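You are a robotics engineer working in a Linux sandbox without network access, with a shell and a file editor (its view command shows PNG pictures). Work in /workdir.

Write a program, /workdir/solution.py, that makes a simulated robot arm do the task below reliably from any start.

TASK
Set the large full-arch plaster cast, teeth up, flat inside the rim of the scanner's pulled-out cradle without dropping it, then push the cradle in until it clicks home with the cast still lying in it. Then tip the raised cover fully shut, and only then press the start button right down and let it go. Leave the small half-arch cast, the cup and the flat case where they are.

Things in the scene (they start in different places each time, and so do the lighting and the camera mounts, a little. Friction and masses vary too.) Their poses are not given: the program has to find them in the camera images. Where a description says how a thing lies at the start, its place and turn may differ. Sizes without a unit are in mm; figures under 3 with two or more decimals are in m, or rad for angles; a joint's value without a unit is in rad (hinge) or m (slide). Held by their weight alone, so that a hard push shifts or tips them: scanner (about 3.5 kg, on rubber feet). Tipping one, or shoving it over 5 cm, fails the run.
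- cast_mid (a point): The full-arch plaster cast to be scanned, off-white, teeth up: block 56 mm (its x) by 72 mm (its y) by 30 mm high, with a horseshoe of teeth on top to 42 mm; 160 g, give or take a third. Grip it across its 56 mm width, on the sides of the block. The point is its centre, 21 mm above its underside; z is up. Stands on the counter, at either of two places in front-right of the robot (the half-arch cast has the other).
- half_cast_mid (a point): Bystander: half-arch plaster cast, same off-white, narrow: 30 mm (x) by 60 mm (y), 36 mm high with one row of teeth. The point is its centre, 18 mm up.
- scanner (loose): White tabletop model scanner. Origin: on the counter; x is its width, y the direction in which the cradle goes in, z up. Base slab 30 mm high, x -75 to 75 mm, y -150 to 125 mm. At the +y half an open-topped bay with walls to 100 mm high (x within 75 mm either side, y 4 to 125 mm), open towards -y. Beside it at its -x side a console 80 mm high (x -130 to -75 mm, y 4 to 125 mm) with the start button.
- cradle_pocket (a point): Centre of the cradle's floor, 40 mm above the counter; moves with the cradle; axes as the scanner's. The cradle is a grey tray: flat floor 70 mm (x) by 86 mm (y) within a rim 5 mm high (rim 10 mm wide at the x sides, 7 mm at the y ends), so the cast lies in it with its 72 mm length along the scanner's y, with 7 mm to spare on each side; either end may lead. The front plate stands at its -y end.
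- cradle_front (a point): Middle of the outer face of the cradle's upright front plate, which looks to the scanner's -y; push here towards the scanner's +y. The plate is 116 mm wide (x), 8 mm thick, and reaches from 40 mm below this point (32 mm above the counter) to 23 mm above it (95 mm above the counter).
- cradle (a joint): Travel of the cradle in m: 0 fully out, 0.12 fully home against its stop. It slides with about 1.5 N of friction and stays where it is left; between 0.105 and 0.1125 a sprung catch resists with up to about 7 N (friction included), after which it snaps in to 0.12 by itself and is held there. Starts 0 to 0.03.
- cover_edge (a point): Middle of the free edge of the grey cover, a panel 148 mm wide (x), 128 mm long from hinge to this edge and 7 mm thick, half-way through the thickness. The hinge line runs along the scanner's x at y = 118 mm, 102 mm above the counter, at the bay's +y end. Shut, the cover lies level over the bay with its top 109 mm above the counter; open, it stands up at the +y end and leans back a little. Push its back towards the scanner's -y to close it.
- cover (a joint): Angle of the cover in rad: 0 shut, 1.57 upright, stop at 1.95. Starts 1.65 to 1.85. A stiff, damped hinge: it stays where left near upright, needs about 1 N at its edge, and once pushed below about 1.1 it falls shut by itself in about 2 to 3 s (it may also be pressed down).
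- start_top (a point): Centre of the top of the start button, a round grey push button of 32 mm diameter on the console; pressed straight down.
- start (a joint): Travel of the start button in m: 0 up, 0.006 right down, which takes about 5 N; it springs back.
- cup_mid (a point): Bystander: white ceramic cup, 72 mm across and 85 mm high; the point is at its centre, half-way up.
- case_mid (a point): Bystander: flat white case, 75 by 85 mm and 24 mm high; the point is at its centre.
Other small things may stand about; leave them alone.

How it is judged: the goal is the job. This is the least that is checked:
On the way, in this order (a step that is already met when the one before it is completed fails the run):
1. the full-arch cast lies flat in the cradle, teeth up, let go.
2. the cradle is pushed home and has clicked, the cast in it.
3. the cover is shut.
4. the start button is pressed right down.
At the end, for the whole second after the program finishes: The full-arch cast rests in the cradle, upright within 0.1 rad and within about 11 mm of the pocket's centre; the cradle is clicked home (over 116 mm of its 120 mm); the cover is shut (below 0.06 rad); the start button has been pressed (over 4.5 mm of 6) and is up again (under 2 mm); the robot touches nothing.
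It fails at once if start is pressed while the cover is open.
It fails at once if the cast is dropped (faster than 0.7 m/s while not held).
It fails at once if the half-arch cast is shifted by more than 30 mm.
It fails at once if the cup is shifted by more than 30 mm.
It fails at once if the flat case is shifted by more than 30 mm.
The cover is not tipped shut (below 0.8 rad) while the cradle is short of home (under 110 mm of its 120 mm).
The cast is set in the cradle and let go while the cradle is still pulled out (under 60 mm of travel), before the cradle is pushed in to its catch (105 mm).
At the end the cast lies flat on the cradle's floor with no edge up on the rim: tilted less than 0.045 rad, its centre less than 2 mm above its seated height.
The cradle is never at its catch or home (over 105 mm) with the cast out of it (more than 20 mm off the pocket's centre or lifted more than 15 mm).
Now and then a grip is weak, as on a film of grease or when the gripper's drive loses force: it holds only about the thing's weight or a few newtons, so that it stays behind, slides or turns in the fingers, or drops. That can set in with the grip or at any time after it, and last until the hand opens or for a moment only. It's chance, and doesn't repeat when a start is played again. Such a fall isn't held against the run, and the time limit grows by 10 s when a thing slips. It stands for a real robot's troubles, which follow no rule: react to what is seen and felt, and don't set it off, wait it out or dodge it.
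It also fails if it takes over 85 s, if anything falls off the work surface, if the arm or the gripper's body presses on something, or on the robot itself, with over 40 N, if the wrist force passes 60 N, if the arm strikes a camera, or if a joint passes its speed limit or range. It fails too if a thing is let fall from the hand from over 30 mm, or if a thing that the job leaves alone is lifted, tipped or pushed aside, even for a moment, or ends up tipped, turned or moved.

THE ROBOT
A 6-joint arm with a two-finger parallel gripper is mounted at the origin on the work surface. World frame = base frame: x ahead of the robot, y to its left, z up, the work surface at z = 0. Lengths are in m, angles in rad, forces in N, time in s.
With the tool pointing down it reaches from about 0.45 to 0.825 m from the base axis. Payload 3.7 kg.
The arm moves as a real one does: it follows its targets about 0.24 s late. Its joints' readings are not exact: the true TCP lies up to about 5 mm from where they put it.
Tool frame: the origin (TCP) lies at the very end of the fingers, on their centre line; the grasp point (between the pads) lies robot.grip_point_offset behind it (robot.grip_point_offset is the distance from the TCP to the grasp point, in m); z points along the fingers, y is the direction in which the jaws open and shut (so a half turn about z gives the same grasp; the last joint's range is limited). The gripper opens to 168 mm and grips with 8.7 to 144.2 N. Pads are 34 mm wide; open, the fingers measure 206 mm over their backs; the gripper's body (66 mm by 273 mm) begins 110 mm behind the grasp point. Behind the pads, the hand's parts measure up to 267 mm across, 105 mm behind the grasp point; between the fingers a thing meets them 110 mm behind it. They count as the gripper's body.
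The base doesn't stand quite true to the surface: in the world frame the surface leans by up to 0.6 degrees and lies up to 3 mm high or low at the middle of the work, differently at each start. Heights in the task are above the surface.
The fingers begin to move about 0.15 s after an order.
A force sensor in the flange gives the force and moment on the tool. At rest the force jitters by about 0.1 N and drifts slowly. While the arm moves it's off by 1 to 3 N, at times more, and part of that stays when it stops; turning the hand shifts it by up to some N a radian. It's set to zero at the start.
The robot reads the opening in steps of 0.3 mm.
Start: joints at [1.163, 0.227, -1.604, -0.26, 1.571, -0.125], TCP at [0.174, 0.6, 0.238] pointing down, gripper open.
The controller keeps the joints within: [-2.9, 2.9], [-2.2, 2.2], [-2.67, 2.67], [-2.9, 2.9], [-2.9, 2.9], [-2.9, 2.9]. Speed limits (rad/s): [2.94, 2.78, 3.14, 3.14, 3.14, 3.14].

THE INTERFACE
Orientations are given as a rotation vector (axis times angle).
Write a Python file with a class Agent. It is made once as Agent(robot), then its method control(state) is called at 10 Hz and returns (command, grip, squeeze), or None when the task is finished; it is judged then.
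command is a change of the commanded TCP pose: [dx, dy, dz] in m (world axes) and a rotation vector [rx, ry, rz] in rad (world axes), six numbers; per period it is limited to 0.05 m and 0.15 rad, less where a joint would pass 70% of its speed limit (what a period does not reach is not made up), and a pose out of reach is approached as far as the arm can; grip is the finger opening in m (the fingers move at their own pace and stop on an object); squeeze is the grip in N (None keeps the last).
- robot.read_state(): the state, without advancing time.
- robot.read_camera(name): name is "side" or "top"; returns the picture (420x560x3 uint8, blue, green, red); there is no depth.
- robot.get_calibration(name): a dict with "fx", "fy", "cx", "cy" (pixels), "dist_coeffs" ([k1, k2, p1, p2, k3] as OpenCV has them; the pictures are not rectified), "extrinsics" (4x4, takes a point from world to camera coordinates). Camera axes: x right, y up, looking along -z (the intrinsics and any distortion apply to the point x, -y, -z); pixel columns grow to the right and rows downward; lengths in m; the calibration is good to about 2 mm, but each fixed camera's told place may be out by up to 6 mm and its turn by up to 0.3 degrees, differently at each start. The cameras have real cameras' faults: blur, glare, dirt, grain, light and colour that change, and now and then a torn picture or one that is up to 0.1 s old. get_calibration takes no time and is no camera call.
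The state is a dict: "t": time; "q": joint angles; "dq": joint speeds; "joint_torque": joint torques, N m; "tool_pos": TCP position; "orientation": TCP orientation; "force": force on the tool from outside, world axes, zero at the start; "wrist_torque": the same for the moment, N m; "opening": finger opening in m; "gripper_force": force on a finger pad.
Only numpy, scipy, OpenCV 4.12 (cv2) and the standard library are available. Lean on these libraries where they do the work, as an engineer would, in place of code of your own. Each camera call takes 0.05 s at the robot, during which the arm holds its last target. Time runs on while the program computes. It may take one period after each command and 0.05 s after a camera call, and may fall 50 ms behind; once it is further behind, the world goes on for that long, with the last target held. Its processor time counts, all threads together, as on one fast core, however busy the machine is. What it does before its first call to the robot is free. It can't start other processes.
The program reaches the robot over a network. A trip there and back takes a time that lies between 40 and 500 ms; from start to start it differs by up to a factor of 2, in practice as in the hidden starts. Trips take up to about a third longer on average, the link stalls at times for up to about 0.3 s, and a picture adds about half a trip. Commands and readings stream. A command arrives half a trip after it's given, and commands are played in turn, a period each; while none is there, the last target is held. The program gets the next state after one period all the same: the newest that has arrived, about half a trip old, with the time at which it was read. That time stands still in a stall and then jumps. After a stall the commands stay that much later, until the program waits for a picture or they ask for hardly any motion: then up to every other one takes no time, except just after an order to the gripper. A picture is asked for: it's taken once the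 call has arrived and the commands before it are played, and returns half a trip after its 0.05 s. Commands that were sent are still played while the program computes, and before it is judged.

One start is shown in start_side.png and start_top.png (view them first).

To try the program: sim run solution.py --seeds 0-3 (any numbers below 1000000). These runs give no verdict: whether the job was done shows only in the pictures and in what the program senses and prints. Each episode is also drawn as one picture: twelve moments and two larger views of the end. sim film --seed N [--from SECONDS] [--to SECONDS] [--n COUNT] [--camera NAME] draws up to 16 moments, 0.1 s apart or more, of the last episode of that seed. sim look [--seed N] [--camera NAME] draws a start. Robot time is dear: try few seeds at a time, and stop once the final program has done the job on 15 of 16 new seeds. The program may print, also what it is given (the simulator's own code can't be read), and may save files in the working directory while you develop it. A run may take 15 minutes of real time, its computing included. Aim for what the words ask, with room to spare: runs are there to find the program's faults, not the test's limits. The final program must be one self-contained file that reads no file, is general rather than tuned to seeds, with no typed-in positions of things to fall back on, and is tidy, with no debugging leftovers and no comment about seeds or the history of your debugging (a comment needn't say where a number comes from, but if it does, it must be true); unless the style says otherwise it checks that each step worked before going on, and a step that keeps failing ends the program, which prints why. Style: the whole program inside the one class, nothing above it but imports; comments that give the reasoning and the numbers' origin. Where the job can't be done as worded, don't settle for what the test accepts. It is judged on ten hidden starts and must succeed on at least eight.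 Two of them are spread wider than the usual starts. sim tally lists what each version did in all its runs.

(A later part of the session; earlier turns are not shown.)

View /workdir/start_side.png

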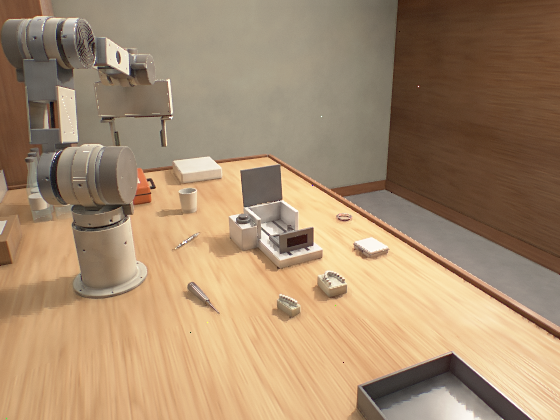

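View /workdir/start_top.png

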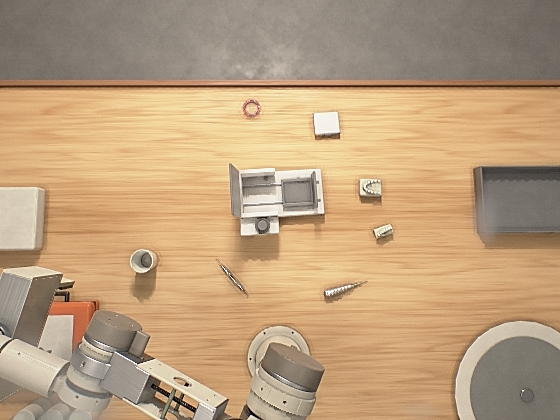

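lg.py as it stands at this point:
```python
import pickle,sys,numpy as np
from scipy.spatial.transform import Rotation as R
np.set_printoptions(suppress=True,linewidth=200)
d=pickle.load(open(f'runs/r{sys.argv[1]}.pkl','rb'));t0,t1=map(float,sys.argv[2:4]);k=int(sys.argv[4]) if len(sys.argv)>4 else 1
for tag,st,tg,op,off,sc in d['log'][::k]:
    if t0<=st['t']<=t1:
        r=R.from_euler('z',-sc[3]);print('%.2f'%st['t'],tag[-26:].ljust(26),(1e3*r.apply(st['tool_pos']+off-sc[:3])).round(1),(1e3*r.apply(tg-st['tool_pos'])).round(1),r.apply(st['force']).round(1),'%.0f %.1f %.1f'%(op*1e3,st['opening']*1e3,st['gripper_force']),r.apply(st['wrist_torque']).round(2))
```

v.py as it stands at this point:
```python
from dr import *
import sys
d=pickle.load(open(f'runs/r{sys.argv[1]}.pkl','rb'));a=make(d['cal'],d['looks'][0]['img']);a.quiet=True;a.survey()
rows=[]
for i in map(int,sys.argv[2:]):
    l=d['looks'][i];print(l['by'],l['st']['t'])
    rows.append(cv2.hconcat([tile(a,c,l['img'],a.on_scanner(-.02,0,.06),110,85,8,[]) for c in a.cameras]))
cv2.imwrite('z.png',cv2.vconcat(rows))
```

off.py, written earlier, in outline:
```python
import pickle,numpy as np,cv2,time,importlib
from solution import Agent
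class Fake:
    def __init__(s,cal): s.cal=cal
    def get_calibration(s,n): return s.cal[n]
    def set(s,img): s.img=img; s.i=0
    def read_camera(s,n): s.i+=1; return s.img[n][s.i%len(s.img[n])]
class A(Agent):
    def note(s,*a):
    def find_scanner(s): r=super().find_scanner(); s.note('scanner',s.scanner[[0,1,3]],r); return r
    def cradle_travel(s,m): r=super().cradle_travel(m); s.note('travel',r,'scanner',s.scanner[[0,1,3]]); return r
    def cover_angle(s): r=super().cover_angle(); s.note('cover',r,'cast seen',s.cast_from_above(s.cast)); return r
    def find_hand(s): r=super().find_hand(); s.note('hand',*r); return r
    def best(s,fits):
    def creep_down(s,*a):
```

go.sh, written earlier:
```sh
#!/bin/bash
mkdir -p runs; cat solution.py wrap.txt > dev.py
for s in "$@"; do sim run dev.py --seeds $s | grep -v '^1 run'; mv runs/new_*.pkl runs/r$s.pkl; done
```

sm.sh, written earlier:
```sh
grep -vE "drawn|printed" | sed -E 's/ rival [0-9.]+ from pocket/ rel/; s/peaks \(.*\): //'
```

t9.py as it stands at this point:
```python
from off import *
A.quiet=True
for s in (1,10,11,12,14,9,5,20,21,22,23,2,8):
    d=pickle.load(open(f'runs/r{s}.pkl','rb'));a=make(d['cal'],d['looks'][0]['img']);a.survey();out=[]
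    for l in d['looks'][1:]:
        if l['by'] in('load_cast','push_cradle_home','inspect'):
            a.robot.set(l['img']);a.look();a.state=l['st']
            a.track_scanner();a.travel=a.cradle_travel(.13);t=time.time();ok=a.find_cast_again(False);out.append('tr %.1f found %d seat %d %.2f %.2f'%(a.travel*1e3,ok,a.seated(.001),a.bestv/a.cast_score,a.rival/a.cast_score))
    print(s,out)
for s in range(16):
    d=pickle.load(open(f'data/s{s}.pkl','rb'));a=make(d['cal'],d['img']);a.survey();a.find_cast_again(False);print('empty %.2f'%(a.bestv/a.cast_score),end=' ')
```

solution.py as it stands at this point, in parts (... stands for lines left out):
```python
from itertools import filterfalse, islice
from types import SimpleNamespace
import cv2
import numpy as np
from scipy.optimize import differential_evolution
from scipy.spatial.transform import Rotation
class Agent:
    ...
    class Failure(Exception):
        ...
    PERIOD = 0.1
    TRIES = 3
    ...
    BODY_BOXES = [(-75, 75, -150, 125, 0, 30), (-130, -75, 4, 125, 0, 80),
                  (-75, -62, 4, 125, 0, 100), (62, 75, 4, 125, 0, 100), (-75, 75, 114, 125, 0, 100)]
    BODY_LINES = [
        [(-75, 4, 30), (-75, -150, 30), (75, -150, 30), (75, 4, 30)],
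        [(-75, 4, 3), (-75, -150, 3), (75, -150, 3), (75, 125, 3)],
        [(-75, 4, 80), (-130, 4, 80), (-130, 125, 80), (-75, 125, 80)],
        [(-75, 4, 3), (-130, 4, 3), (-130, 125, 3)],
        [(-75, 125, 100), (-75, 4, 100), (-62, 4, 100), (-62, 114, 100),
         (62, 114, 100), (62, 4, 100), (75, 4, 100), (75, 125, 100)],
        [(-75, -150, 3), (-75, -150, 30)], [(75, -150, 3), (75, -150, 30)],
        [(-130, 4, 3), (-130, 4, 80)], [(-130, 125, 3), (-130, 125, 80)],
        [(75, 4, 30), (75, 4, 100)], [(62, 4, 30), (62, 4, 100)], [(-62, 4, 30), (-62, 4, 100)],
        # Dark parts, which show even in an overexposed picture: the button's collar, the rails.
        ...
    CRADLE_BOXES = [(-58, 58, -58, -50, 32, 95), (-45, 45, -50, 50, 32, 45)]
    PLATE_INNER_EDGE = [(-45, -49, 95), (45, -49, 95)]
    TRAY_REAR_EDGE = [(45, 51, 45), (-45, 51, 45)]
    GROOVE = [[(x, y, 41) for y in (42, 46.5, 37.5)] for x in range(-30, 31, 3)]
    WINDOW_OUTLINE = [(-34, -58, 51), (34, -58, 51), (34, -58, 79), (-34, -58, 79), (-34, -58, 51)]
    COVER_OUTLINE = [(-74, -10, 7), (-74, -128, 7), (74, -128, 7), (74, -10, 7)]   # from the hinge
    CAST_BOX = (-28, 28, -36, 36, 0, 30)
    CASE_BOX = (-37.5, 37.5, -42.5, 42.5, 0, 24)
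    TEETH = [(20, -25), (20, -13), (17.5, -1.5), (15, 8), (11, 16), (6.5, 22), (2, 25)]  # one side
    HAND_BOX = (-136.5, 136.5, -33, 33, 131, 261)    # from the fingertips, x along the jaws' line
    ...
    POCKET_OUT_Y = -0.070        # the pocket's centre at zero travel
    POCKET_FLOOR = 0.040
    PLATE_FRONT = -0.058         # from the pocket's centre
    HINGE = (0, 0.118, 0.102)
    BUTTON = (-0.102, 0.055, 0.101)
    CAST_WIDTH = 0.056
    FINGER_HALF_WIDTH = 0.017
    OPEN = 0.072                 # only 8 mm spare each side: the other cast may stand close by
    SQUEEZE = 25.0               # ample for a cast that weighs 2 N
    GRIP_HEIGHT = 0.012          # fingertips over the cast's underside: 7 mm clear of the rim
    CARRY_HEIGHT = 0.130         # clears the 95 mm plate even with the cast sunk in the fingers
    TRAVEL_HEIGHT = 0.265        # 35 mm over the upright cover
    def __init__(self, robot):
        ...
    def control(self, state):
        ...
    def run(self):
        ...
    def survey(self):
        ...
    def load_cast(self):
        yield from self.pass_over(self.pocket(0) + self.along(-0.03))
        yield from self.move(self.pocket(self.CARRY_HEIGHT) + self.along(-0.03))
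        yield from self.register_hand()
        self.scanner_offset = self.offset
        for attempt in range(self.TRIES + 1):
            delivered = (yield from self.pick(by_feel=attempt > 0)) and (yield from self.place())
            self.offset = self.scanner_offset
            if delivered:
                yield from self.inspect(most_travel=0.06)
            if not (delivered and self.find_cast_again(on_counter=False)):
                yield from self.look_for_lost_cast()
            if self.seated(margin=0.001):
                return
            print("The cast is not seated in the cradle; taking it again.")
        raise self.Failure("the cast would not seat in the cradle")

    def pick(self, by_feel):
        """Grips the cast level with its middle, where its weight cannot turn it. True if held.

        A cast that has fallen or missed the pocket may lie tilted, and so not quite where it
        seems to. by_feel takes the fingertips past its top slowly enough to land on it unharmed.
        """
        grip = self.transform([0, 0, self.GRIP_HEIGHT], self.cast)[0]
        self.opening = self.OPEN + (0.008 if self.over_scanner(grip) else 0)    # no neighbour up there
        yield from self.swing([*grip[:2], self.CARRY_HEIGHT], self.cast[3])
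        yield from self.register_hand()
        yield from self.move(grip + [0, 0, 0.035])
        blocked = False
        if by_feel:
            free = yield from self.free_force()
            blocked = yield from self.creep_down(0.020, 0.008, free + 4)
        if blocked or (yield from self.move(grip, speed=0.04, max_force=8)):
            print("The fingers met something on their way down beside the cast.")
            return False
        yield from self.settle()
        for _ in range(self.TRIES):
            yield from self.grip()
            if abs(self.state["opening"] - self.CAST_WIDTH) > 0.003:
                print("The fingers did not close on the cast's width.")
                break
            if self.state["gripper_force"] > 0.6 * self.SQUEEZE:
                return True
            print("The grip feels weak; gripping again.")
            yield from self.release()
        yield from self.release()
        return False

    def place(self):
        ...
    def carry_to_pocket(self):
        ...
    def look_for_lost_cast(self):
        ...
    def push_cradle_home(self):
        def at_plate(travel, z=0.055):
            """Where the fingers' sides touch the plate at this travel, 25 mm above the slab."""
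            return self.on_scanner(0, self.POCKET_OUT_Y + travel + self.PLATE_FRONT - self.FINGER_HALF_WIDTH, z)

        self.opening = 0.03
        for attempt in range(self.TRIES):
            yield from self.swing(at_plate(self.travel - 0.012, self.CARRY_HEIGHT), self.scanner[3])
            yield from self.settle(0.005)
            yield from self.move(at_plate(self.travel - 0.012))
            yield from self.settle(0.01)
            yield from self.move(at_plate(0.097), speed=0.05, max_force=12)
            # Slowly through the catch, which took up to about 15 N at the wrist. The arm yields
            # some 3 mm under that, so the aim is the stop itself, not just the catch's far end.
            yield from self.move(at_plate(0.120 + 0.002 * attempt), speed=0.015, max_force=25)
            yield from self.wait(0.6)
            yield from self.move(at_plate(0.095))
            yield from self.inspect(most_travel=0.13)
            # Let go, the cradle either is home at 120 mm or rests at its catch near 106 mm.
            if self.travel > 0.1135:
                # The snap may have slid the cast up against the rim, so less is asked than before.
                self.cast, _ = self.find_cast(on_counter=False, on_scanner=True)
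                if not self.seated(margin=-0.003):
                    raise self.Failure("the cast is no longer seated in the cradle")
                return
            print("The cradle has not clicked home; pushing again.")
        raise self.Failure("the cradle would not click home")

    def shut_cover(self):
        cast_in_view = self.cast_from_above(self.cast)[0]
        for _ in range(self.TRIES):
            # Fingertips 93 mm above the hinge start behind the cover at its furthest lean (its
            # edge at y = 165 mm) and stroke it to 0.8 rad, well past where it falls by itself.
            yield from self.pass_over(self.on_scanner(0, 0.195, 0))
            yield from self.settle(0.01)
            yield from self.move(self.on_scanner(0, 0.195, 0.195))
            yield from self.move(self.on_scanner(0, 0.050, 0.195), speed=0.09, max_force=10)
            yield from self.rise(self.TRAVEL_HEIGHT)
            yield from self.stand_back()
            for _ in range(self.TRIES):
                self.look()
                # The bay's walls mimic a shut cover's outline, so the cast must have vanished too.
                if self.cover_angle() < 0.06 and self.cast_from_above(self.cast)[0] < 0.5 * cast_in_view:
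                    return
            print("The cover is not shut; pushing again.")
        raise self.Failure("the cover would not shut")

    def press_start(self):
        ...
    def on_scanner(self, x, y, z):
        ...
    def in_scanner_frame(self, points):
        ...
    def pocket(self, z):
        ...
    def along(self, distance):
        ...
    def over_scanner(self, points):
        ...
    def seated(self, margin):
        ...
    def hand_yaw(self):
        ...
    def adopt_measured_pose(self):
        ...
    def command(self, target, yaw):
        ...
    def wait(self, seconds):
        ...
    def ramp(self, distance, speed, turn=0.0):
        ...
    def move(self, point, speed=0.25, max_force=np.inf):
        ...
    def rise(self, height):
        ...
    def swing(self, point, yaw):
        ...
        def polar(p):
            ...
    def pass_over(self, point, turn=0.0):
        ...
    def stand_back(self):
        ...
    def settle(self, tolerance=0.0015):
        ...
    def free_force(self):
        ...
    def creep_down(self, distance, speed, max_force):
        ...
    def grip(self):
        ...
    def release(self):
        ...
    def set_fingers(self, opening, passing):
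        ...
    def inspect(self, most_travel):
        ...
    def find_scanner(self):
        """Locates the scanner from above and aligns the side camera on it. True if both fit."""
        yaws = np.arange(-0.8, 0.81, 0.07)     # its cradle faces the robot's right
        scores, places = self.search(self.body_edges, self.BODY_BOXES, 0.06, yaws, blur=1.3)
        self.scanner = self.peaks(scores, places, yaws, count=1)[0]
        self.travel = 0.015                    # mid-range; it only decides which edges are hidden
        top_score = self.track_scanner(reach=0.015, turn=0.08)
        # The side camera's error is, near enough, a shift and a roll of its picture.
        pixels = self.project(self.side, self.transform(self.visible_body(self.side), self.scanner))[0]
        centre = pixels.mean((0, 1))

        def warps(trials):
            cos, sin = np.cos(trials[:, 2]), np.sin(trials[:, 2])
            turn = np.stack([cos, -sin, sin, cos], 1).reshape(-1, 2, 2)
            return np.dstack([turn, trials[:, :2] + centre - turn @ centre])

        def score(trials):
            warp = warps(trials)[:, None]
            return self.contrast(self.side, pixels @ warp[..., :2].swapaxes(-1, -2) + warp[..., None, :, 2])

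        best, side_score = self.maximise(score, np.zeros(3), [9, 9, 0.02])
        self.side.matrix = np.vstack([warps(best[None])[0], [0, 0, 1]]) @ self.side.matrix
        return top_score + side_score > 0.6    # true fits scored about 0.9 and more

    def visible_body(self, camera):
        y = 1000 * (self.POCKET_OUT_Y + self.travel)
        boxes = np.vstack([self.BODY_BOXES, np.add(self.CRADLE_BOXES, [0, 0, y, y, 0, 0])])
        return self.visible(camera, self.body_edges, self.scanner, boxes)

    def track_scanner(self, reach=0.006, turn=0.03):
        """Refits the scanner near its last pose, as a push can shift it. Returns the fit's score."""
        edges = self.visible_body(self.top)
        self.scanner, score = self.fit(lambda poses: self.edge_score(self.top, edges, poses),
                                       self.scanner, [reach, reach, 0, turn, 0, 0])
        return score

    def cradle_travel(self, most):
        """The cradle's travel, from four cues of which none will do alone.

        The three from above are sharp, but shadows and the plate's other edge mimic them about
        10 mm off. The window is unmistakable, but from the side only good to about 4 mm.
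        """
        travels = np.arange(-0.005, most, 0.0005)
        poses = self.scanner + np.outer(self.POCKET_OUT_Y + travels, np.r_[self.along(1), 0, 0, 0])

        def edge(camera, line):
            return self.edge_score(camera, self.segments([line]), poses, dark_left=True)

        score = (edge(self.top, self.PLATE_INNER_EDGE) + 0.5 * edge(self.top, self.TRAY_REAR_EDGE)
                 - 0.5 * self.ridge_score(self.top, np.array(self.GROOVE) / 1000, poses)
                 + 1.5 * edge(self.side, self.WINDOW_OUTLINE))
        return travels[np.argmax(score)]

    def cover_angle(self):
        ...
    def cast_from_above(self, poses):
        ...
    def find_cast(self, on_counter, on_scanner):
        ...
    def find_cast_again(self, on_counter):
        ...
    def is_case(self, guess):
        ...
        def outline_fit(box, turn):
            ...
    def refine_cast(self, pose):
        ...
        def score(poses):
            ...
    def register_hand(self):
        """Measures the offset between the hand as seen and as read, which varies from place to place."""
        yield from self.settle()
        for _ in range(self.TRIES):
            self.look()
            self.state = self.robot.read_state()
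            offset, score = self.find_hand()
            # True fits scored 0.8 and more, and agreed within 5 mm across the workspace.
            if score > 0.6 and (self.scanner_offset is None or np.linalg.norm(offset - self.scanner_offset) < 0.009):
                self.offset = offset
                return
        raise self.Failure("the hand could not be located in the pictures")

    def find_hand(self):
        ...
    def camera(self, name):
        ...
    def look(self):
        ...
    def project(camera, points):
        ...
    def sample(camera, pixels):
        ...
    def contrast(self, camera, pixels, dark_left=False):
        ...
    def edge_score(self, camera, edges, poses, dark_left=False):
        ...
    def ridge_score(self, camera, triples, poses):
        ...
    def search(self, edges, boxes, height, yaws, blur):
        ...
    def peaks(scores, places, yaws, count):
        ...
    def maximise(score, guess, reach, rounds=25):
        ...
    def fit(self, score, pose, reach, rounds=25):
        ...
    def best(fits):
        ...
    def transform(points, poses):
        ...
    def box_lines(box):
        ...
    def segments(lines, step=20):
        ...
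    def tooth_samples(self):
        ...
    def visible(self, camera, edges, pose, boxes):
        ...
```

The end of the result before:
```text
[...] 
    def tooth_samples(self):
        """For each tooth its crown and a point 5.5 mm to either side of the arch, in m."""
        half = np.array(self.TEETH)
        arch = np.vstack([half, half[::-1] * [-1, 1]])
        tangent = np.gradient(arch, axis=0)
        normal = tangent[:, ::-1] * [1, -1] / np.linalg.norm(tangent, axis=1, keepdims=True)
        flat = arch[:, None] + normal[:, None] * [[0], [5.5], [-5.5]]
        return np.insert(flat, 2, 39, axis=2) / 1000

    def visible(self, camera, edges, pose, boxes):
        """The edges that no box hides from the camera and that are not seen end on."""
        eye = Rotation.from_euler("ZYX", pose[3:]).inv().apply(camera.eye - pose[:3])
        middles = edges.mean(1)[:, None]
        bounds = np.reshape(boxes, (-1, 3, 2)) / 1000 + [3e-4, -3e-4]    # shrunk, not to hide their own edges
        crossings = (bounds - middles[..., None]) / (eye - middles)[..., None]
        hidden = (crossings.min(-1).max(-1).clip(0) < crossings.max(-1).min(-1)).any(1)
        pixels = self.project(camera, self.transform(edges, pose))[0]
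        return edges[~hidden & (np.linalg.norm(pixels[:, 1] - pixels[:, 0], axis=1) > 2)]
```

```bash
cd /workdir; python3 - <<'E'
s=open('solution.py').read()
s=s.replace('''            if score > 0.6 and (''','''            if score > 0.5 and (''')
s=s.replace('''        raise self.Failure("the hand could not be located in the pictures")
''','''        if self.scanner_offset is None:
            raise self.Failure("the hand could not be located in the pictures")
        print("The hand is not clearly seen here; keeping the offset measured over the scanner.")
''').replace("# edge at y = 165 mm)","# edge near y = 165 mm)").replace("True fits scored 0.8 and more, and agreed within 5 mm","True fits scored 0.8 and more, and agreed to about 6 mm")
open('solution.py','w').write(s)
E
cat > t12.py <<'E'
src=open('stress.py').read().split('def job')[0];exec(src)
def job(s):
    d=pickle.load(open(f'runs/r{s}.pkl','rb'));r=[]
    for l in [l for l in d['looks'] if l['by']=='register_hand'][:2]:
        ref=None
        for mode in('none','topover','sideover','bothover','dark','blur'):
            g=np.random.default_rng(s);a=make(d['cal'],deg(d['looks'][0]['img'],mode,g));a.look();a.find_scanner()
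            a.robot.set(deg(l['img'],mode,g));a.look();a.state=l['st'];o,v=a.find_hand()
            if ref is None: ref=o
            r.append('%.1f/%.2f'%(1e3*np.linalg.norm(o-ref),v))
    return '%2d '%s+' '.join(r)
with Pool(4) as p: print('\n'.join(p.map(job,(1,2,5,7,8,9,10,11,12,14,20,21,22,23))))
E
OMP_NUM_THREADS=1 python3 t12.py; python3 lg.py 8 13 14.2 3
```

```bash
cd /workdir; sim run solution.py --seeds 100-103 | sed -E 's/peaks \(.*\): //'
```

```text
 1 0.0/0.96 1.4/0.81 1.9/0.93 1.0/0.80 1.1/0.88 3.8/0.78 0.0/0.98 0.1/0.96 0.8/0.94 0.4/0.93 0.6/0.89 0.3/0.82
 2 0.0/1.12 0.8/1.02 1.1/1.06 1.5/0.97 0.7/1.02 2.1/0.91 0.0/1.05 0.3/1.03 0.5/1.00 0.6/0.97 0.6/0.94 0.4/0.87
 5 0.0/0.88 0.6/0.82 2.3/0.88 1.2/0.81 1.2/0.80 1.9/0.70 0.0/1.00 0.1/0.93 0.9/0.99 0.9/0.92 0.6/0.89 1.6/0.80
 7 0.0/0.91 1.1/0.81 0.3/0.90 0.9/0.80 2.2/0.80 1.2/0.74 0.0/0.95 0.4/0.88 0.1/0.95 0.2/0.88 1.3/0.83 1.1/0.78
 8 0.0/1.01 2.1/0.96 3.7/1.00 3.9/0.93 1.6/0.89 2.4/0.84 0.0/1.08 0.6/1.02 3.9/1.02 3.9/0.96 0.3/0.96 1.6/0.89
 9 0.0/0.90 0.5/0.83 2.8/0.81 2.9/0.75 0.9/0.84 1.1/0.71 0.0/0.92 0.6/0.88 3.4/0.86 3.7/0.82 0.6/0.84 1.1/0.73
10 0.0/0.90 1.4/0.72 0.4/0.78 1.3/0.61 0.5/0.84 3.5/0.72 0.0/0.87 0.9/0.83 1.3/0.86 2.8/0.82 0.6/0.84 3.3/0.73
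11 0.0/0.81 0.9/0.76 1.5/0.82 1.9/0.77 1.2/0.76 1.5/0.66 0.0/0.81 0.3/0.76 1.0/0.77 0.8/0.73 0.9/0.75 2.7/0.65
12 0.0/1.00 1.7/0.90 1.8/0.95 2.0/0.84 2.0/0.93 1.2/0.79 0.0/1.09 0.4/1.00 1.9/0.93 1.2/0.84 0.4/1.01 0.8/0.87
14 0.0/1.06 0.8/0.94 1.5/1.03 1.7/0.91 0.8/0.98 1.8/0.86 0.0/1.07 0.3/0.96 1.9/1.01 1.7/0.91 0.3/0.98 0.4/0.87
20 0.0/1.03 0.8/0.88 3.2/1.02 4.3/0.87 0.8/0.94 1.0/0.82 0.0/1.03 0.6/0.91 1.7/0.96 1.9/0.84 0.3/0.93 0.5/0.83
21 0.0/1.03 2.8/0.95 3.1/1.07 3.0/0.97 1.0/0.93 1.9/0.81 0.0/0.95 2.9/0.93 3.1/0.95 2.9/0.92 1.2/0.87 1.1/0.78
22 0.0/0.93 1.8/0.70 1.4/0.91 1.7/0.67 0.5/0.85 2.1/0.77 0.0/0.92 1.6/0.84 1.0/0.91 1.7/0.83 0.3/0.83 1.3/0.76
23 0.0/1.09 0.7/0.97 1.4/1.06 0.7/0.95 0.9/0.97 0.9/0.87 0.0/1.10 0.8/1.04 1.5/1.05 0.4/0.99 1.2/0.98 0.9/0.88
13.28 load_cast/pick/settle      [ -75.9 -323.2   17.4] [-0.2 -0.4 -1.8] [ 5.1  7.6 -0.3] 72 72.0 0.0 [-0.04 -0.    0.02]
13.58 cast/pick/grip/set_fingers [ -75.7 -323.4   16.9] [-0.4 -0.3 -1.3] [ 5.3  7.1 -0. ] 51 72.0 0.0 [-0.04 -0.01  0.02]
13.88 cast/pick/grip/set_fingers [ -75.8 -323.3   16.6] [-0.3 -0.4 -1. ] [ 5.1  7.2 -0. ] 51 65.7 0.0 [-0.04 -0.01  0.03]
14.18 load_cast/pick/grip/wait   [ -75.8 -323.3   16.6] [-0.3 -0.4 -1. ] [5.  7.4 0.7] 51 55.9 25.0 [-0.06  0.01  0.03]
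```

```text
seed 100: ran (53.6 s, 1.67 s of it while the program computed)
  {'wrist_N': 19.3, 'joint_speed': 0.23}
  printed:
    Done: cast loaded, cradle home, cover shut, start pressed.
seed 101: ran (53.53 s, 1.62 s of it while the program computed)
  {'wrist_N': 25.37, 'joint_speed': 0.25}
  printed:
    Done: cast loaded, cradle home, cover shut, start pressed.
seed 102: ran (55.85 s, 1.83 s of it while the program computed)
  {'wrist_N': 24.96, 'joint_speed': 0.27}
  printed:
    Done: cast loaded, cradle home, cover shut, start pressed.
seed 103: ran (70.48 s, 2.09 s of it while the program computed)
  {'wrist_N': 15.43, 'joint_speed': 0.29}
  printed:
    The cradle has not clicked home; pushing again.
    The cradle has not clicked home; pushing again.
    Done: cast loaded, cradle home, cover shut, start pressed.
seed 100 drawn, picture: /workdir/pics/film_42_100.png
seed 101 drawn, picture: /workdir/pics/film_42_101.png
seed 102 drawn, picture: /workdir/pics/film_42_102.png
seed 103 drawn, picture: /workdir/pics/film_42_103.png
4 run
```

```bash
cd /workdir; ./go.sh 103 | bash sm.sh; python3 lg.py 103 29.5 33.5 2; python3 v.py 103 3 4
```

View /workdir/z.png

```text
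seed 103: ran (69.82 s, 1.62 s of it while the program computed)
  {'wrist_N': 21.11, 'joint_speed': 0.29}
    0.0 scanner [0.6035, 0.039, 0.1446] 1.0
    0.0 travel 0.0255 scanner [0.6035, 0.039, 0.1446]
    0.0 cast [0.3284, -0.3547, -0.0032, 5.4832] 0.9802 rel [-0.329, -0.3054] -0.9446 above [1.2863]
    7.5 hand [-0.0021, 0.0114, 0.0001] 0.9088
    10.7 hand [-0.0021, 0.0143, -0.0026] 0.8928
    22.0 contact 1.0 0.0549
    24.3 travel 0.025 scanner [0.6035, 0.039, 0.1431]
    24.3 cast [0.6091, -0.0067, 0.04, 0.1406] 1.0205 rel [-0.001, -0.0011] -0.0025 above [1.4669]
    33.8 travel 0.1115 scanner [0.6016, 0.0428, 0.1337]
    The cradle has not clicked home; pushing again.
    41.8 travel 0.11 scanner [0.6005, 0.0486, 0.1339]
    The cradle has not clicked home; pushing again.
    50.0 travel 0.1185 scanner [0.6003, 0.0537, 0.1485]
    50.0 cast [0.5928, 0.1007, 0.04, 0.1399] 1.0517 rel [-0.0005, -0.001] -0.0087 above [1.493]
    57.2 cover -0.03 cast seen [0.0149]
    62.9 contact 1.0 0.1025
    67.6 contact 1.0 0.0969
    Done: cast loaded, cradle home, cover shut, start pressed.
29.62 push_cradle_home/move      [  0.3 -49.3  55.9] [-0.3  3.4 -0.9] [-4.3 -1.1 -1.7] 30 30.1 0.8 [-0.37  0.39 -0.08]
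29.82 push_cradle_home/move      [  0.3 -47.6  55.9] [-0.3  4.9 -0.9] [-4.1 -1.6 -0.5] 30 30.1 0.8 [-0.42  0.34 -0.09]
30.02 push_cradle_home/move      [  0.3 -45.2  55.9] [-0.3  6.5 -0.9] [-4.2 -1.2 -0.8] 30 30.1 0.8 [-0.42  0.3  -0.1 ]
30.23 push_cradle_home/move      [  0.3 -41.8  55.9] [-0.3  7.4 -0.9] [-4.3 -1.6 -1.6] 30 30.1 0.8 [-0.42  0.27 -0.1 ]
30.43 push_cradle_home/move      [  0.1 -39.2  56.1] [-0.1  8.9 -1.1] [ -1.7 -10.5  -4.7] 30 30.1 5.3 [-2.7  -0.32 -0.38]
30.62 push_cradle_home/move      [ -0.  -36.5  56.1] [ 0.   9.4 -1.1] [ -1.9 -12.6  -3.3] 30 30.1 6.4 [-3.2  -0.06 -0.38]
30.82 push_cradle_home/move      [ -0.1 -32.9  56.2] [ 0.1  7.6 -1.2] [ -3.1 -13.2  -3.3] 30 30.1 6.8 [-3.36  0.07  0.02]
31.02 push_cradle_home/wait      [ -0.1 -29.8  56.2] [ 0.1  4.8 -1.2] [ -3.6 -13.6  -3.2] 30 30.1 6.8 [-3.38  0.12  0.12]
31.22 push_cradle_home/wait      [ -0.1 -28.2  56.2] [ 0.1  3.2 -1.2] [ -2.9 -13.5  -2.7] 30 30.1 6.8 [-3.38  0.09  0.15]
31.43 push_cradle_home/wait      [ -0.1 -27.7  56.2] [ 0.1  2.7 -1.2] [ -3.  -13.3  -2.5] 30 30.1 6.8 [-3.4   0.09  0.16]
31.62 push_cradle_home/move      [ -0.1 -27.7  56.2] [ 0.1 -1.2 -1.2] [ -2.7 -13.4  -2.9] 30 30.1 6.9 [-3.44  0.06  0.17]
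31.82 push_cradle_home/move      [ -0.1 -27.7  56.2] [  0.1 -18.3  -1.2] [ -2.6 -12.9  -2.8] 30 30.1 6.9 [-3.4   0.05  0.16]
32.02 spect/stand_back/rise/move [  0.5 -30.4  56.4] [ -0.5 -19.6   4.1] [-3.2  2.3  0.1] 30 30.1 0.0 [ 0.15  0.1  -0.07]
32.23 spect/stand_back/rise/move [  0.3 -43.9  56.3] [-0.3 -6.1 36.2] [-3.1  0.2 -1.1] 30 30.1 0.0 [-0.1   0.09 -0.07]
32.42 spect/stand_back/rise/move [ -1.3 -48.   64.5] [ 1.3 -2.  60. ] [-3.5  0.  -2.8] 30 30.1 0.0 [-0.02  0.1  -0.05]
32.62 e/inspect/stand_back/swing [  0.9 -49.1  97.1] [-0.  -5.8 36. ] [-3.2  0.7 -0.2] 30 30.1 0.0 [-0.01  0.09 -0.05]
32.83 e/inspect/stand_back/swing [  2.  -49.8 124.3] [  3.7 -38.5  30.3] [-3.2  1.5  0.5] 30 30.1 0.0 [ 0.05  0.11 -0.06]
33.02 e/inspect/stand_back/swing [  2.2 -60.1 136. ] [  7.4 -82.1  52.3] [-3.   2.7 -1.6] 30 30.1 0.0 [ 0.19  0.13 -0.08]
33.23 e/inspect/stand_back/swing [  6.8 -94.8 158.5] [   1.5 -106.9   65.9] [-3.1  2.8 -1.2] 30 30.1 0.0 [ 0.13  0.09 -0.07]
33.42 e/inspect/stand_back/swing [  10.7 -147.6  192.7] [  -7.5 -102.5   60.5] [-4.   1.2 -0.4] 30 30.1 0.0 [ 0.05  0.06 -0.07]
inspect 24.325
inspect 33.825
```

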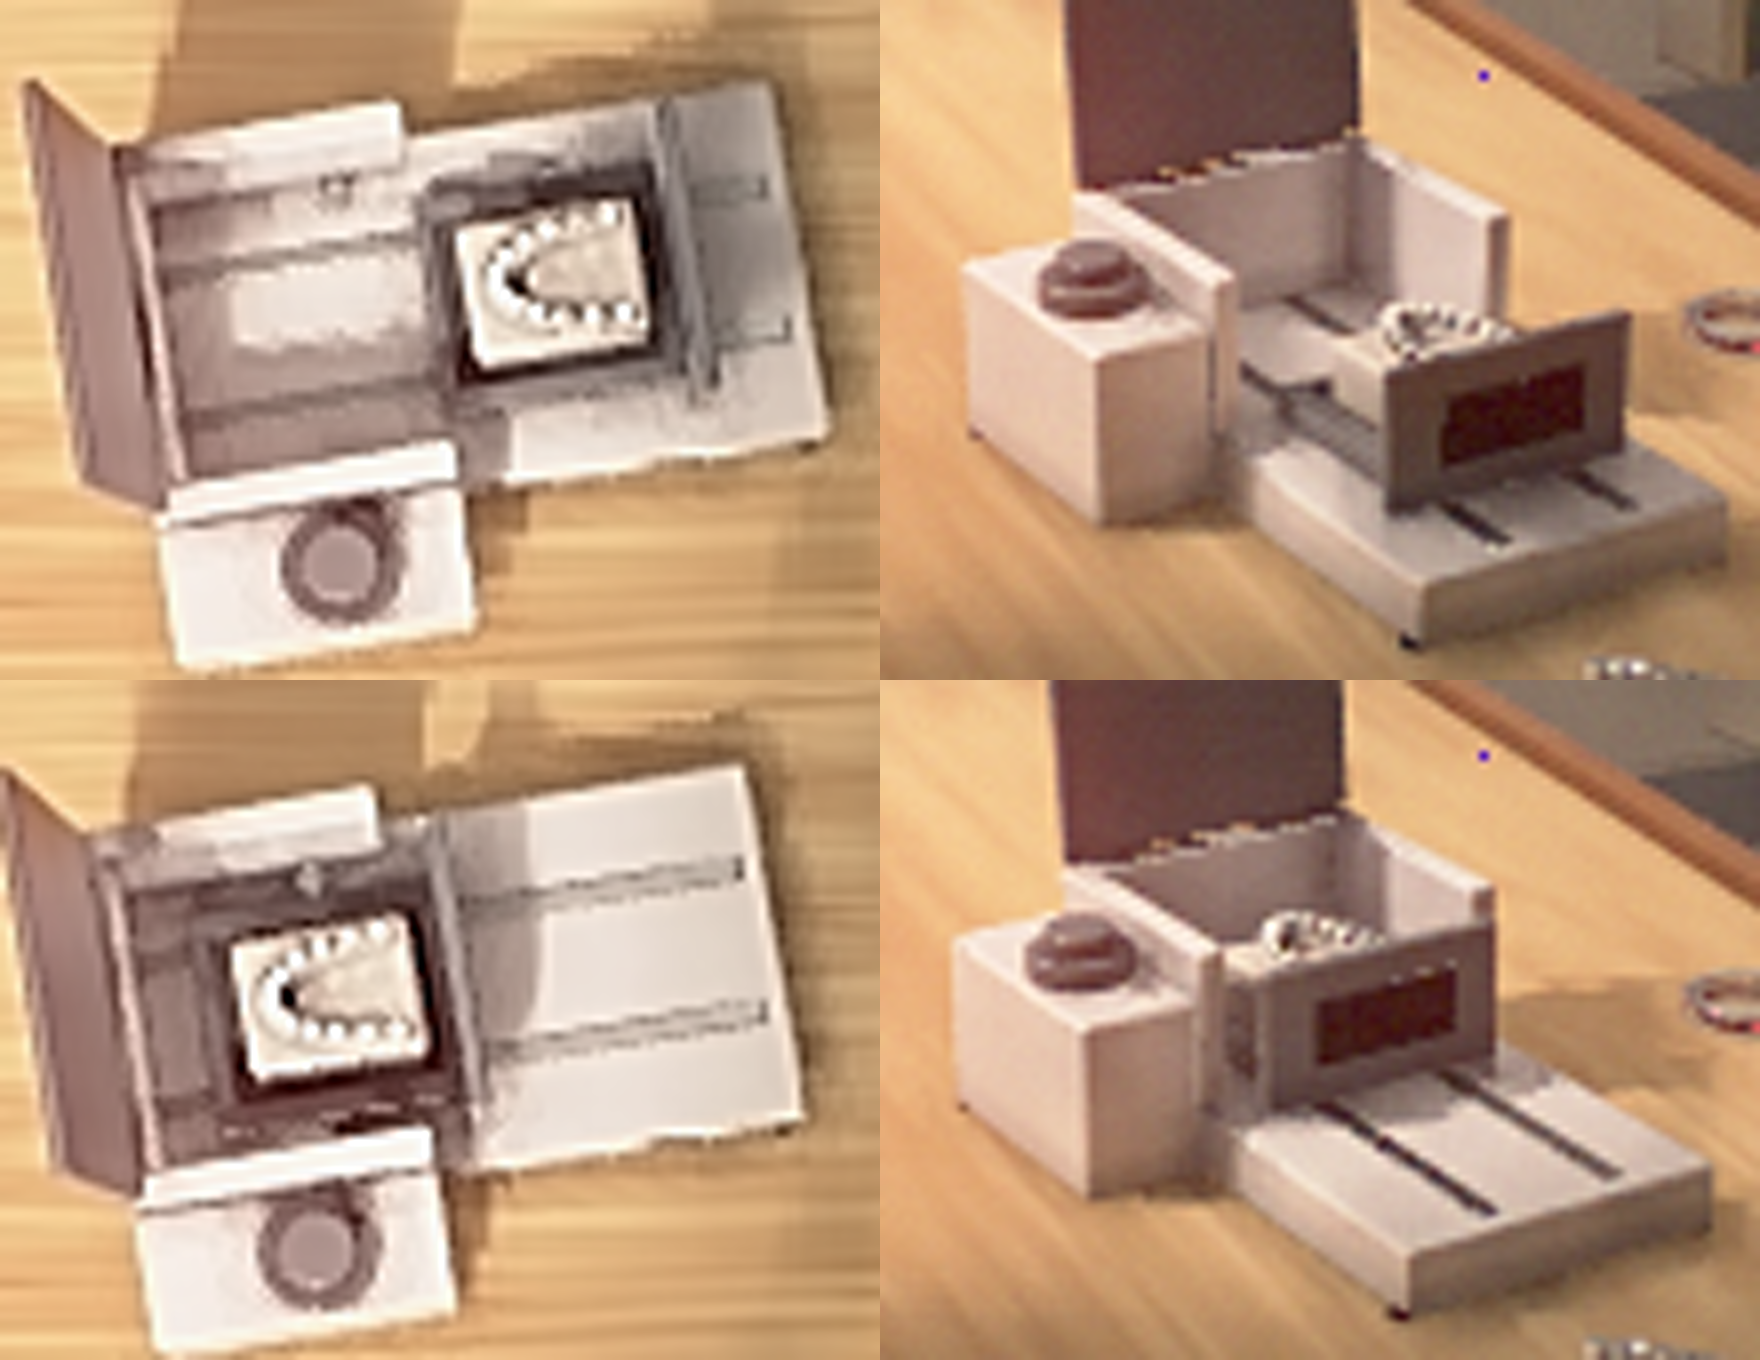

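```bash
cd /workdir; python3 - <<'E'
s=open('solution.py').read()
a=s.index("        def at_plate(");b=s.index("            yield from self.inspect(most_travel=0.13)")
s=s[:a]+'''        def at_plate(travel, z):
            """Where the fingers' sides touch the plate at this travel."""
            return self.on_scanner(0, self.POCKET_OUT_Y + travel + self.PLATE_FRONT - self.FINGER_HALF_WIDTH, z)

        self.opening = 0.03
        for attempt in range(self.TRIES):
            run_up = min(self.travel - 0.012, 0.04)
            yield from self.swing(at_plate(run_up, self.CARRY_HEIGHT), self.scanner[3])
            yield from self.settle(0.005)
            yield from self.move(at_plate(run_up, 0.075))
            yield from self.settle(0.005)
            # Pushed slowly, the catch can hold 14 N, as much as the scanner's feet do. So the
            # stroke is brisk, to be through before the scanner gets moving, and slopes down, so
            # that the fingers' friction loads the feet. The arm yields some 3 mm under the
            # catch, so the aim is the stop itself.
            yield from self.move(at_plate(0.120 + 0.003 * attempt, 0.048), speed=0.09 + 0.02 * attempt, max_force=30)
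            yield from self.wait(0.6)
            yield from self.move(at_plate(0.095, 0.048))
            self.travel = 0.120
'''+s[b:]
a=s.index("        yaws = np.arange(-0.8, 0.81, 0.07)");b=s.index("        # The side camera's error")
s=s[:a]+'''        self.travel = 0.015                    # mid-range; it only decides which edges are hidden
        top_score = self.fit_scanner(np.arange(-0.8, 0.81, 0.07))     # its cradle faces the robot's right
'''+s[b:]
a=s.index("    def track_scanner");b=s.index("    def cradle_travel")
s=s[:a]+'''    def fit_scanner(self, yaws, near=None):
        """Searches the top picture for the scanner, then refines its pose. Returns the fit's score."""
        scores, places = self.search(self.body_edges, self.BODY_BOXES, 0.06, yaws, blur=1.3)
        if near is not None:
            scores *= np.linalg.norm(places - near, axis=2) < 0.04
        self.scanner = self.peaks(scores, places, yaws, count=1)[0]
        edges = self.visible_body(self.top)
        self.scanner, score = self.fit(lambda poses: self.edge_score(self.top, edges, poses),
                                       self.scanner, [0.012, 0.012, 0, 0.07, 0, 0], 35)
        return score

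    def track_scanner(self):
        """Finds the scanner again near its last pose, as a push can shift it."""
        self.fit_scanner(self.scanner[3] + np.array([-0.07, 0, 0.07]), near=self.scanner[:3])

'''+s[b:]
open('solution.py','w').write(s)
E
cat > t13.py <<'E'
from off import *
A.quiet=True
for s in (103,1,11,12,9,5,20,21,22,23,2,8):
    d=pickle.load(open(f'runs/r{s}.pkl','rb'));a=make(d['cal'],d['looks'][0]['img']);a.survey();out=[];p=a.scanner.copy();k=0
    for l in d['looks'][1:]:
        if l['by'] in('load_cast','push_cradle_home','inspect'):
            a.robot.set(l['img']);a.look();a.track_scanner();a.travel=a.cradle_travel(.13);a.track_scanner();a.travel=a.cradle_travel(.13);out.append('%.1f %s'%(a.travel*1e3,((a.scanner-p)[[0,1,3]]*1e3).round(1)))
    print(s,out)
E
python3 t13.py; ./go.sh 103 1 | bash sm.sh | grep -vE "hand|contact"; python3 lg.py 103 26.5 30 | grep -E "move|wait" | tail -22
```

```text
103 ['25.0 [-0.1  0.  -1.4]', '105.5 [-2.3  9.7  8.5]', '105.0 [-3.3 14.8  5.3]', '118.5 [-3.3 14.9  5.2]']
1 ['10.0 [-0.1 -0.2 -4.1]', '119.0 [-0.3 -0.  -1.6]']
11 ['3.0 [-0.2 -0.8  1.8]', '118.5 [-0.2 -0.8  3.4]']
12 ['9.0 [-0.2  0.1  1.4]', '116.5 [-0.1  0.5  2.3]']
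9 ['21.0 [-0.2 -0.2  2.9]', '119.0 [-0.1 -0.3  0.2]']
5 ['3.0 [-0.  -0.1 -1.1]', '2.5 [-0.1 -0.1 -1.4]', '118.5 [-0.1  0.3 -0.5]']
20 ['12.0 [-0.1 -1.6 -0.5]', '120.0 [ 0.1 -1.6 -4. ]']
21 ['21.0 [-0.   0.  -0.7]', '122.0 [ 0.4 -0.2 -3.7]']
22 ['12.0 [0.1 0.7 1.7]', '117.0 [0.5 0.8 2.9]']
23 ['17.5 [-0.3 -0.8 -5.2]', '121.0 [-0.4 -3.5 -7.5]']
2 ['19.0 [ 0.2 -0.3 -1.7]', '19.0 [ 0.2 -0.1 -0.1]', '121.5 [ 0.3  0.1 -1.3]']
8 ['26.5 [ 0.  -0.5 -1.4]', '25.5 [-2.1 -1.1 -6.1]', '118.5 [-2.3 -0.8 -3.6]']
seed 103: ran (53.18 s, 2.11 s of it while the program computed)
  {'wrist_N': 18.37, 'joint_speed': 0.3}
    0.0 scanner [0.6036, 0.0389, 0.1445] 1.0
    0.0 travel 0.0255 scanner [0.6036, 0.0389, 0.1445]
    0.0 cast [0.3284, -0.3547, -0.0036, 5.4878] 0.9819 rel [-0.329, -0.3054] -0.9399 above [1.2871]
    24.2 travel 0.025 scanner [0.6034, 0.039, 0.1431]
    24.2 cast [0.6088, -0.0077, 0.04, 0.1545] 1.016 rel [-0.0014, -0.002] 0.0113 above [1.4624]
    31.9 travel 0.1185 scanner [0.6031, 0.0392, 0.1457]
    31.9 cast [0.5955, 0.0848, 0.04, 0.138] 1.0475 rel [-0.0009, -0.0023] -0.0076 above [1.489]
    39.4 cover -0.02 cast seen [0.016]
    Done: cast loaded, cradle home, cover shut, start pressed.
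seed 1: ran (51.68 s, 2.0 s of it while the program computed)
  {'wrist_N': 19.79, 'joint_speed': 0.31}
    0.0 scanner [0.5847, 0.0448, 0.1814] 1.0
    0.0 travel 0.01 scanner [0.5847, 0.0448, 0.1814]
    0.0 cast [0.397, -0.35, -0.0011, 5.7694] 0.9574 rel [-0.2559, -0.2945] -0.6951 above [1.2342]
    24.2 travel 0.0095 scanner [0.5846, 0.0446, 0.1787]
    24.2 cast [0.5953, -0.0152, 0.04, 0.1536] 1.0281 rel [-0.0001, -0.0003] -0.0251 above [1.4847]
    32.1 travel 0.119 scanner [0.5845, 0.0448, 0.1795]
    32.1 cast [0.5762, 0.0937, 0.04, 0.1552] 1.0546 rel [0.0006, 0.0006] -0.0243 above [1.503]
    40.0 cover -0.02 cast seen [0.0139]
    Done: cast loaded, cradle home, cover shut, start pressed.
27.86 push_cradle_home/move      [   0.7 -131.7   77.7] [-0.7 14.2 -6.3] [-3.3  0.1  0.2] 30 30.1 0.0 [-0.03  0.1  -0.05]
27.96 push_cradle_home/move      [   0.8 -131.2   77.3] [-0.8 23.4 -8.4] [-3.3 -0.1 -0.2] 30 30.1 0.0 [-0.07  0.11 -0.06]
28.06 push_cradle_home/move      [   0.6 -128.9   76.1] [ -0.6  32.2 -10. ] [-3.5 -0.5  0.1] 30 30.1 0.0 [-0.09  0.12 -0.05]
28.16 push_cradle_home/move      [   0.4 -124.1   74.4] [ -0.4  39.4 -11.3] [-3.8 -0.7 -0.3] 30 30.1 0.0 [-0.1   0.12 -0.05]
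28.26 push_cradle_home/move      [   0.3 -117.3   72.2] [ -0.3  44.9 -12.3] [-3.4 -2.8  2.2] 30 30.1 1.1 [-0.65  0.04 -0.11]
28.36 push_cradle_home/move      [   0.3 -108.2   69.6] [ -0.3  47.9 -12.7] [-2.7 -2.8  1.4] 30 30.1 1.0 [-0.59  0.03 -0.11]
28.46 push_cradle_home/move      [  0.2 -97.5  66.8] [ -0.2  48.3 -12.8] [-2.9 -1.8  1.4] 30 30.1 1.1 [-0.55  0.04 -0.11]
28.56 push_cradle_home/move      [  0.3 -85.9  64.1] [ -0.3  46.4 -12.5] [-3.1 -1.8  2.4] 30 30.1 1.1 [-0.54  0.06 -0.12]
28.66 push_cradle_home/move      [  0.5 -74.   61.6] [ -0.5  42.1 -11.8] [-3.  -2.3  1.8] 30 30.1 1.0 [-0.52  0.09 -0.09]
28.76 push_cradle_home/move      [  0.8 -62.3  59.2] [ -0.8  35.5 -10.8] [-3.5 -2.1  2.4] 30 30.1 1.0 [-0.49  0.07 -0.09]
28.86 push_cradle_home/move      [  0.8 -51.3  56.4] [-0.8 26.3 -8.4] [-3.1 -1.8  1.2] 30 30.1 1.0 [-0.44  0.02 -0.1 ]
28.95 push_cradle_home/wait      [  0.6 -42.5  53.8] [-0.6 17.5 -5.8] [-3.  -1.4  1.4] 30 30.1 0.9 [-0.39  0.01 -0.1 ]
29.06 push_cradle_home/wait      [  0.8 -37.1  52.5] [-0.8 12.1 -4.5] [ -8.8 -15.   12.2] 30 30.1 7.5 [-3.48  1.07 -0.39]
29.16 push_cradle_home/wait      [  1.1 -32.7  51.7] [-1.1  7.7 -3.7] [ -4.9 -10.    9.2] 30 30.1 4.9 [-2.26  0.26 -0.3 ]
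29.26 push_cradle_home/wait      [  0.7 -27.   50. ] [-0.7  2.  -2. ] [-3.8  0.5  0.1] 30 30.1 0.1 [ 0.    0.13 -0.06]
29.36 push_cradle_home/wait      [  0.1 -25.   48.8] [-0.1 -0.  -0.8] [-4.6 -3.9  2.7] 30 30.1 2.0 [-0.97  0.22 -0.16]
29.46 push_cradle_home/wait      [  0.1 -25.   48.8] [-0.1  0.  -0.8] [-5.3 -2.8  2.2] 30 30.1 1.6 [-0.73  0.48 -0.14]
29.55 push_cradle_home/move      [  0.1 -25.   48.8] [-0.1 -3.9 -0.8] [-5.1 -2.1  2. ] 30 30.1 1.5 [-0.67  0.43 -0.13]
29.66 push_cradle_home/move      [  0.1 -25.   48.8] [ -0.1 -12.5  -0.8] [-5.4 -3.2  1.7] 30 30.1 1.9 [-0.88  0.48 -0.14]
29.75 push_cradle_home/move      [  0.1 -25.   48.8] [ -0.1 -21.1  -0.8] [-5.6 -3.4  1.6] 30 30.1 2.0 [-0.92  0.5  -0.16]
29.86 push_cradle_home/move      [  0.1 -25.1  48.7] [ -0.1 -24.9  -0.7] [-3.8  1.3 -0.3] 30 30.1 0.0 [ 0.09  0.12 -0.07]
29.96 spect/stand_back/rise/move [ -0.1 -28.4  48.4] [  0.1 -21.6   5.7] [-3.6  1.3 -0.3] 30 30.1 0.0 [ 0.1   0.13 -0.06]
```

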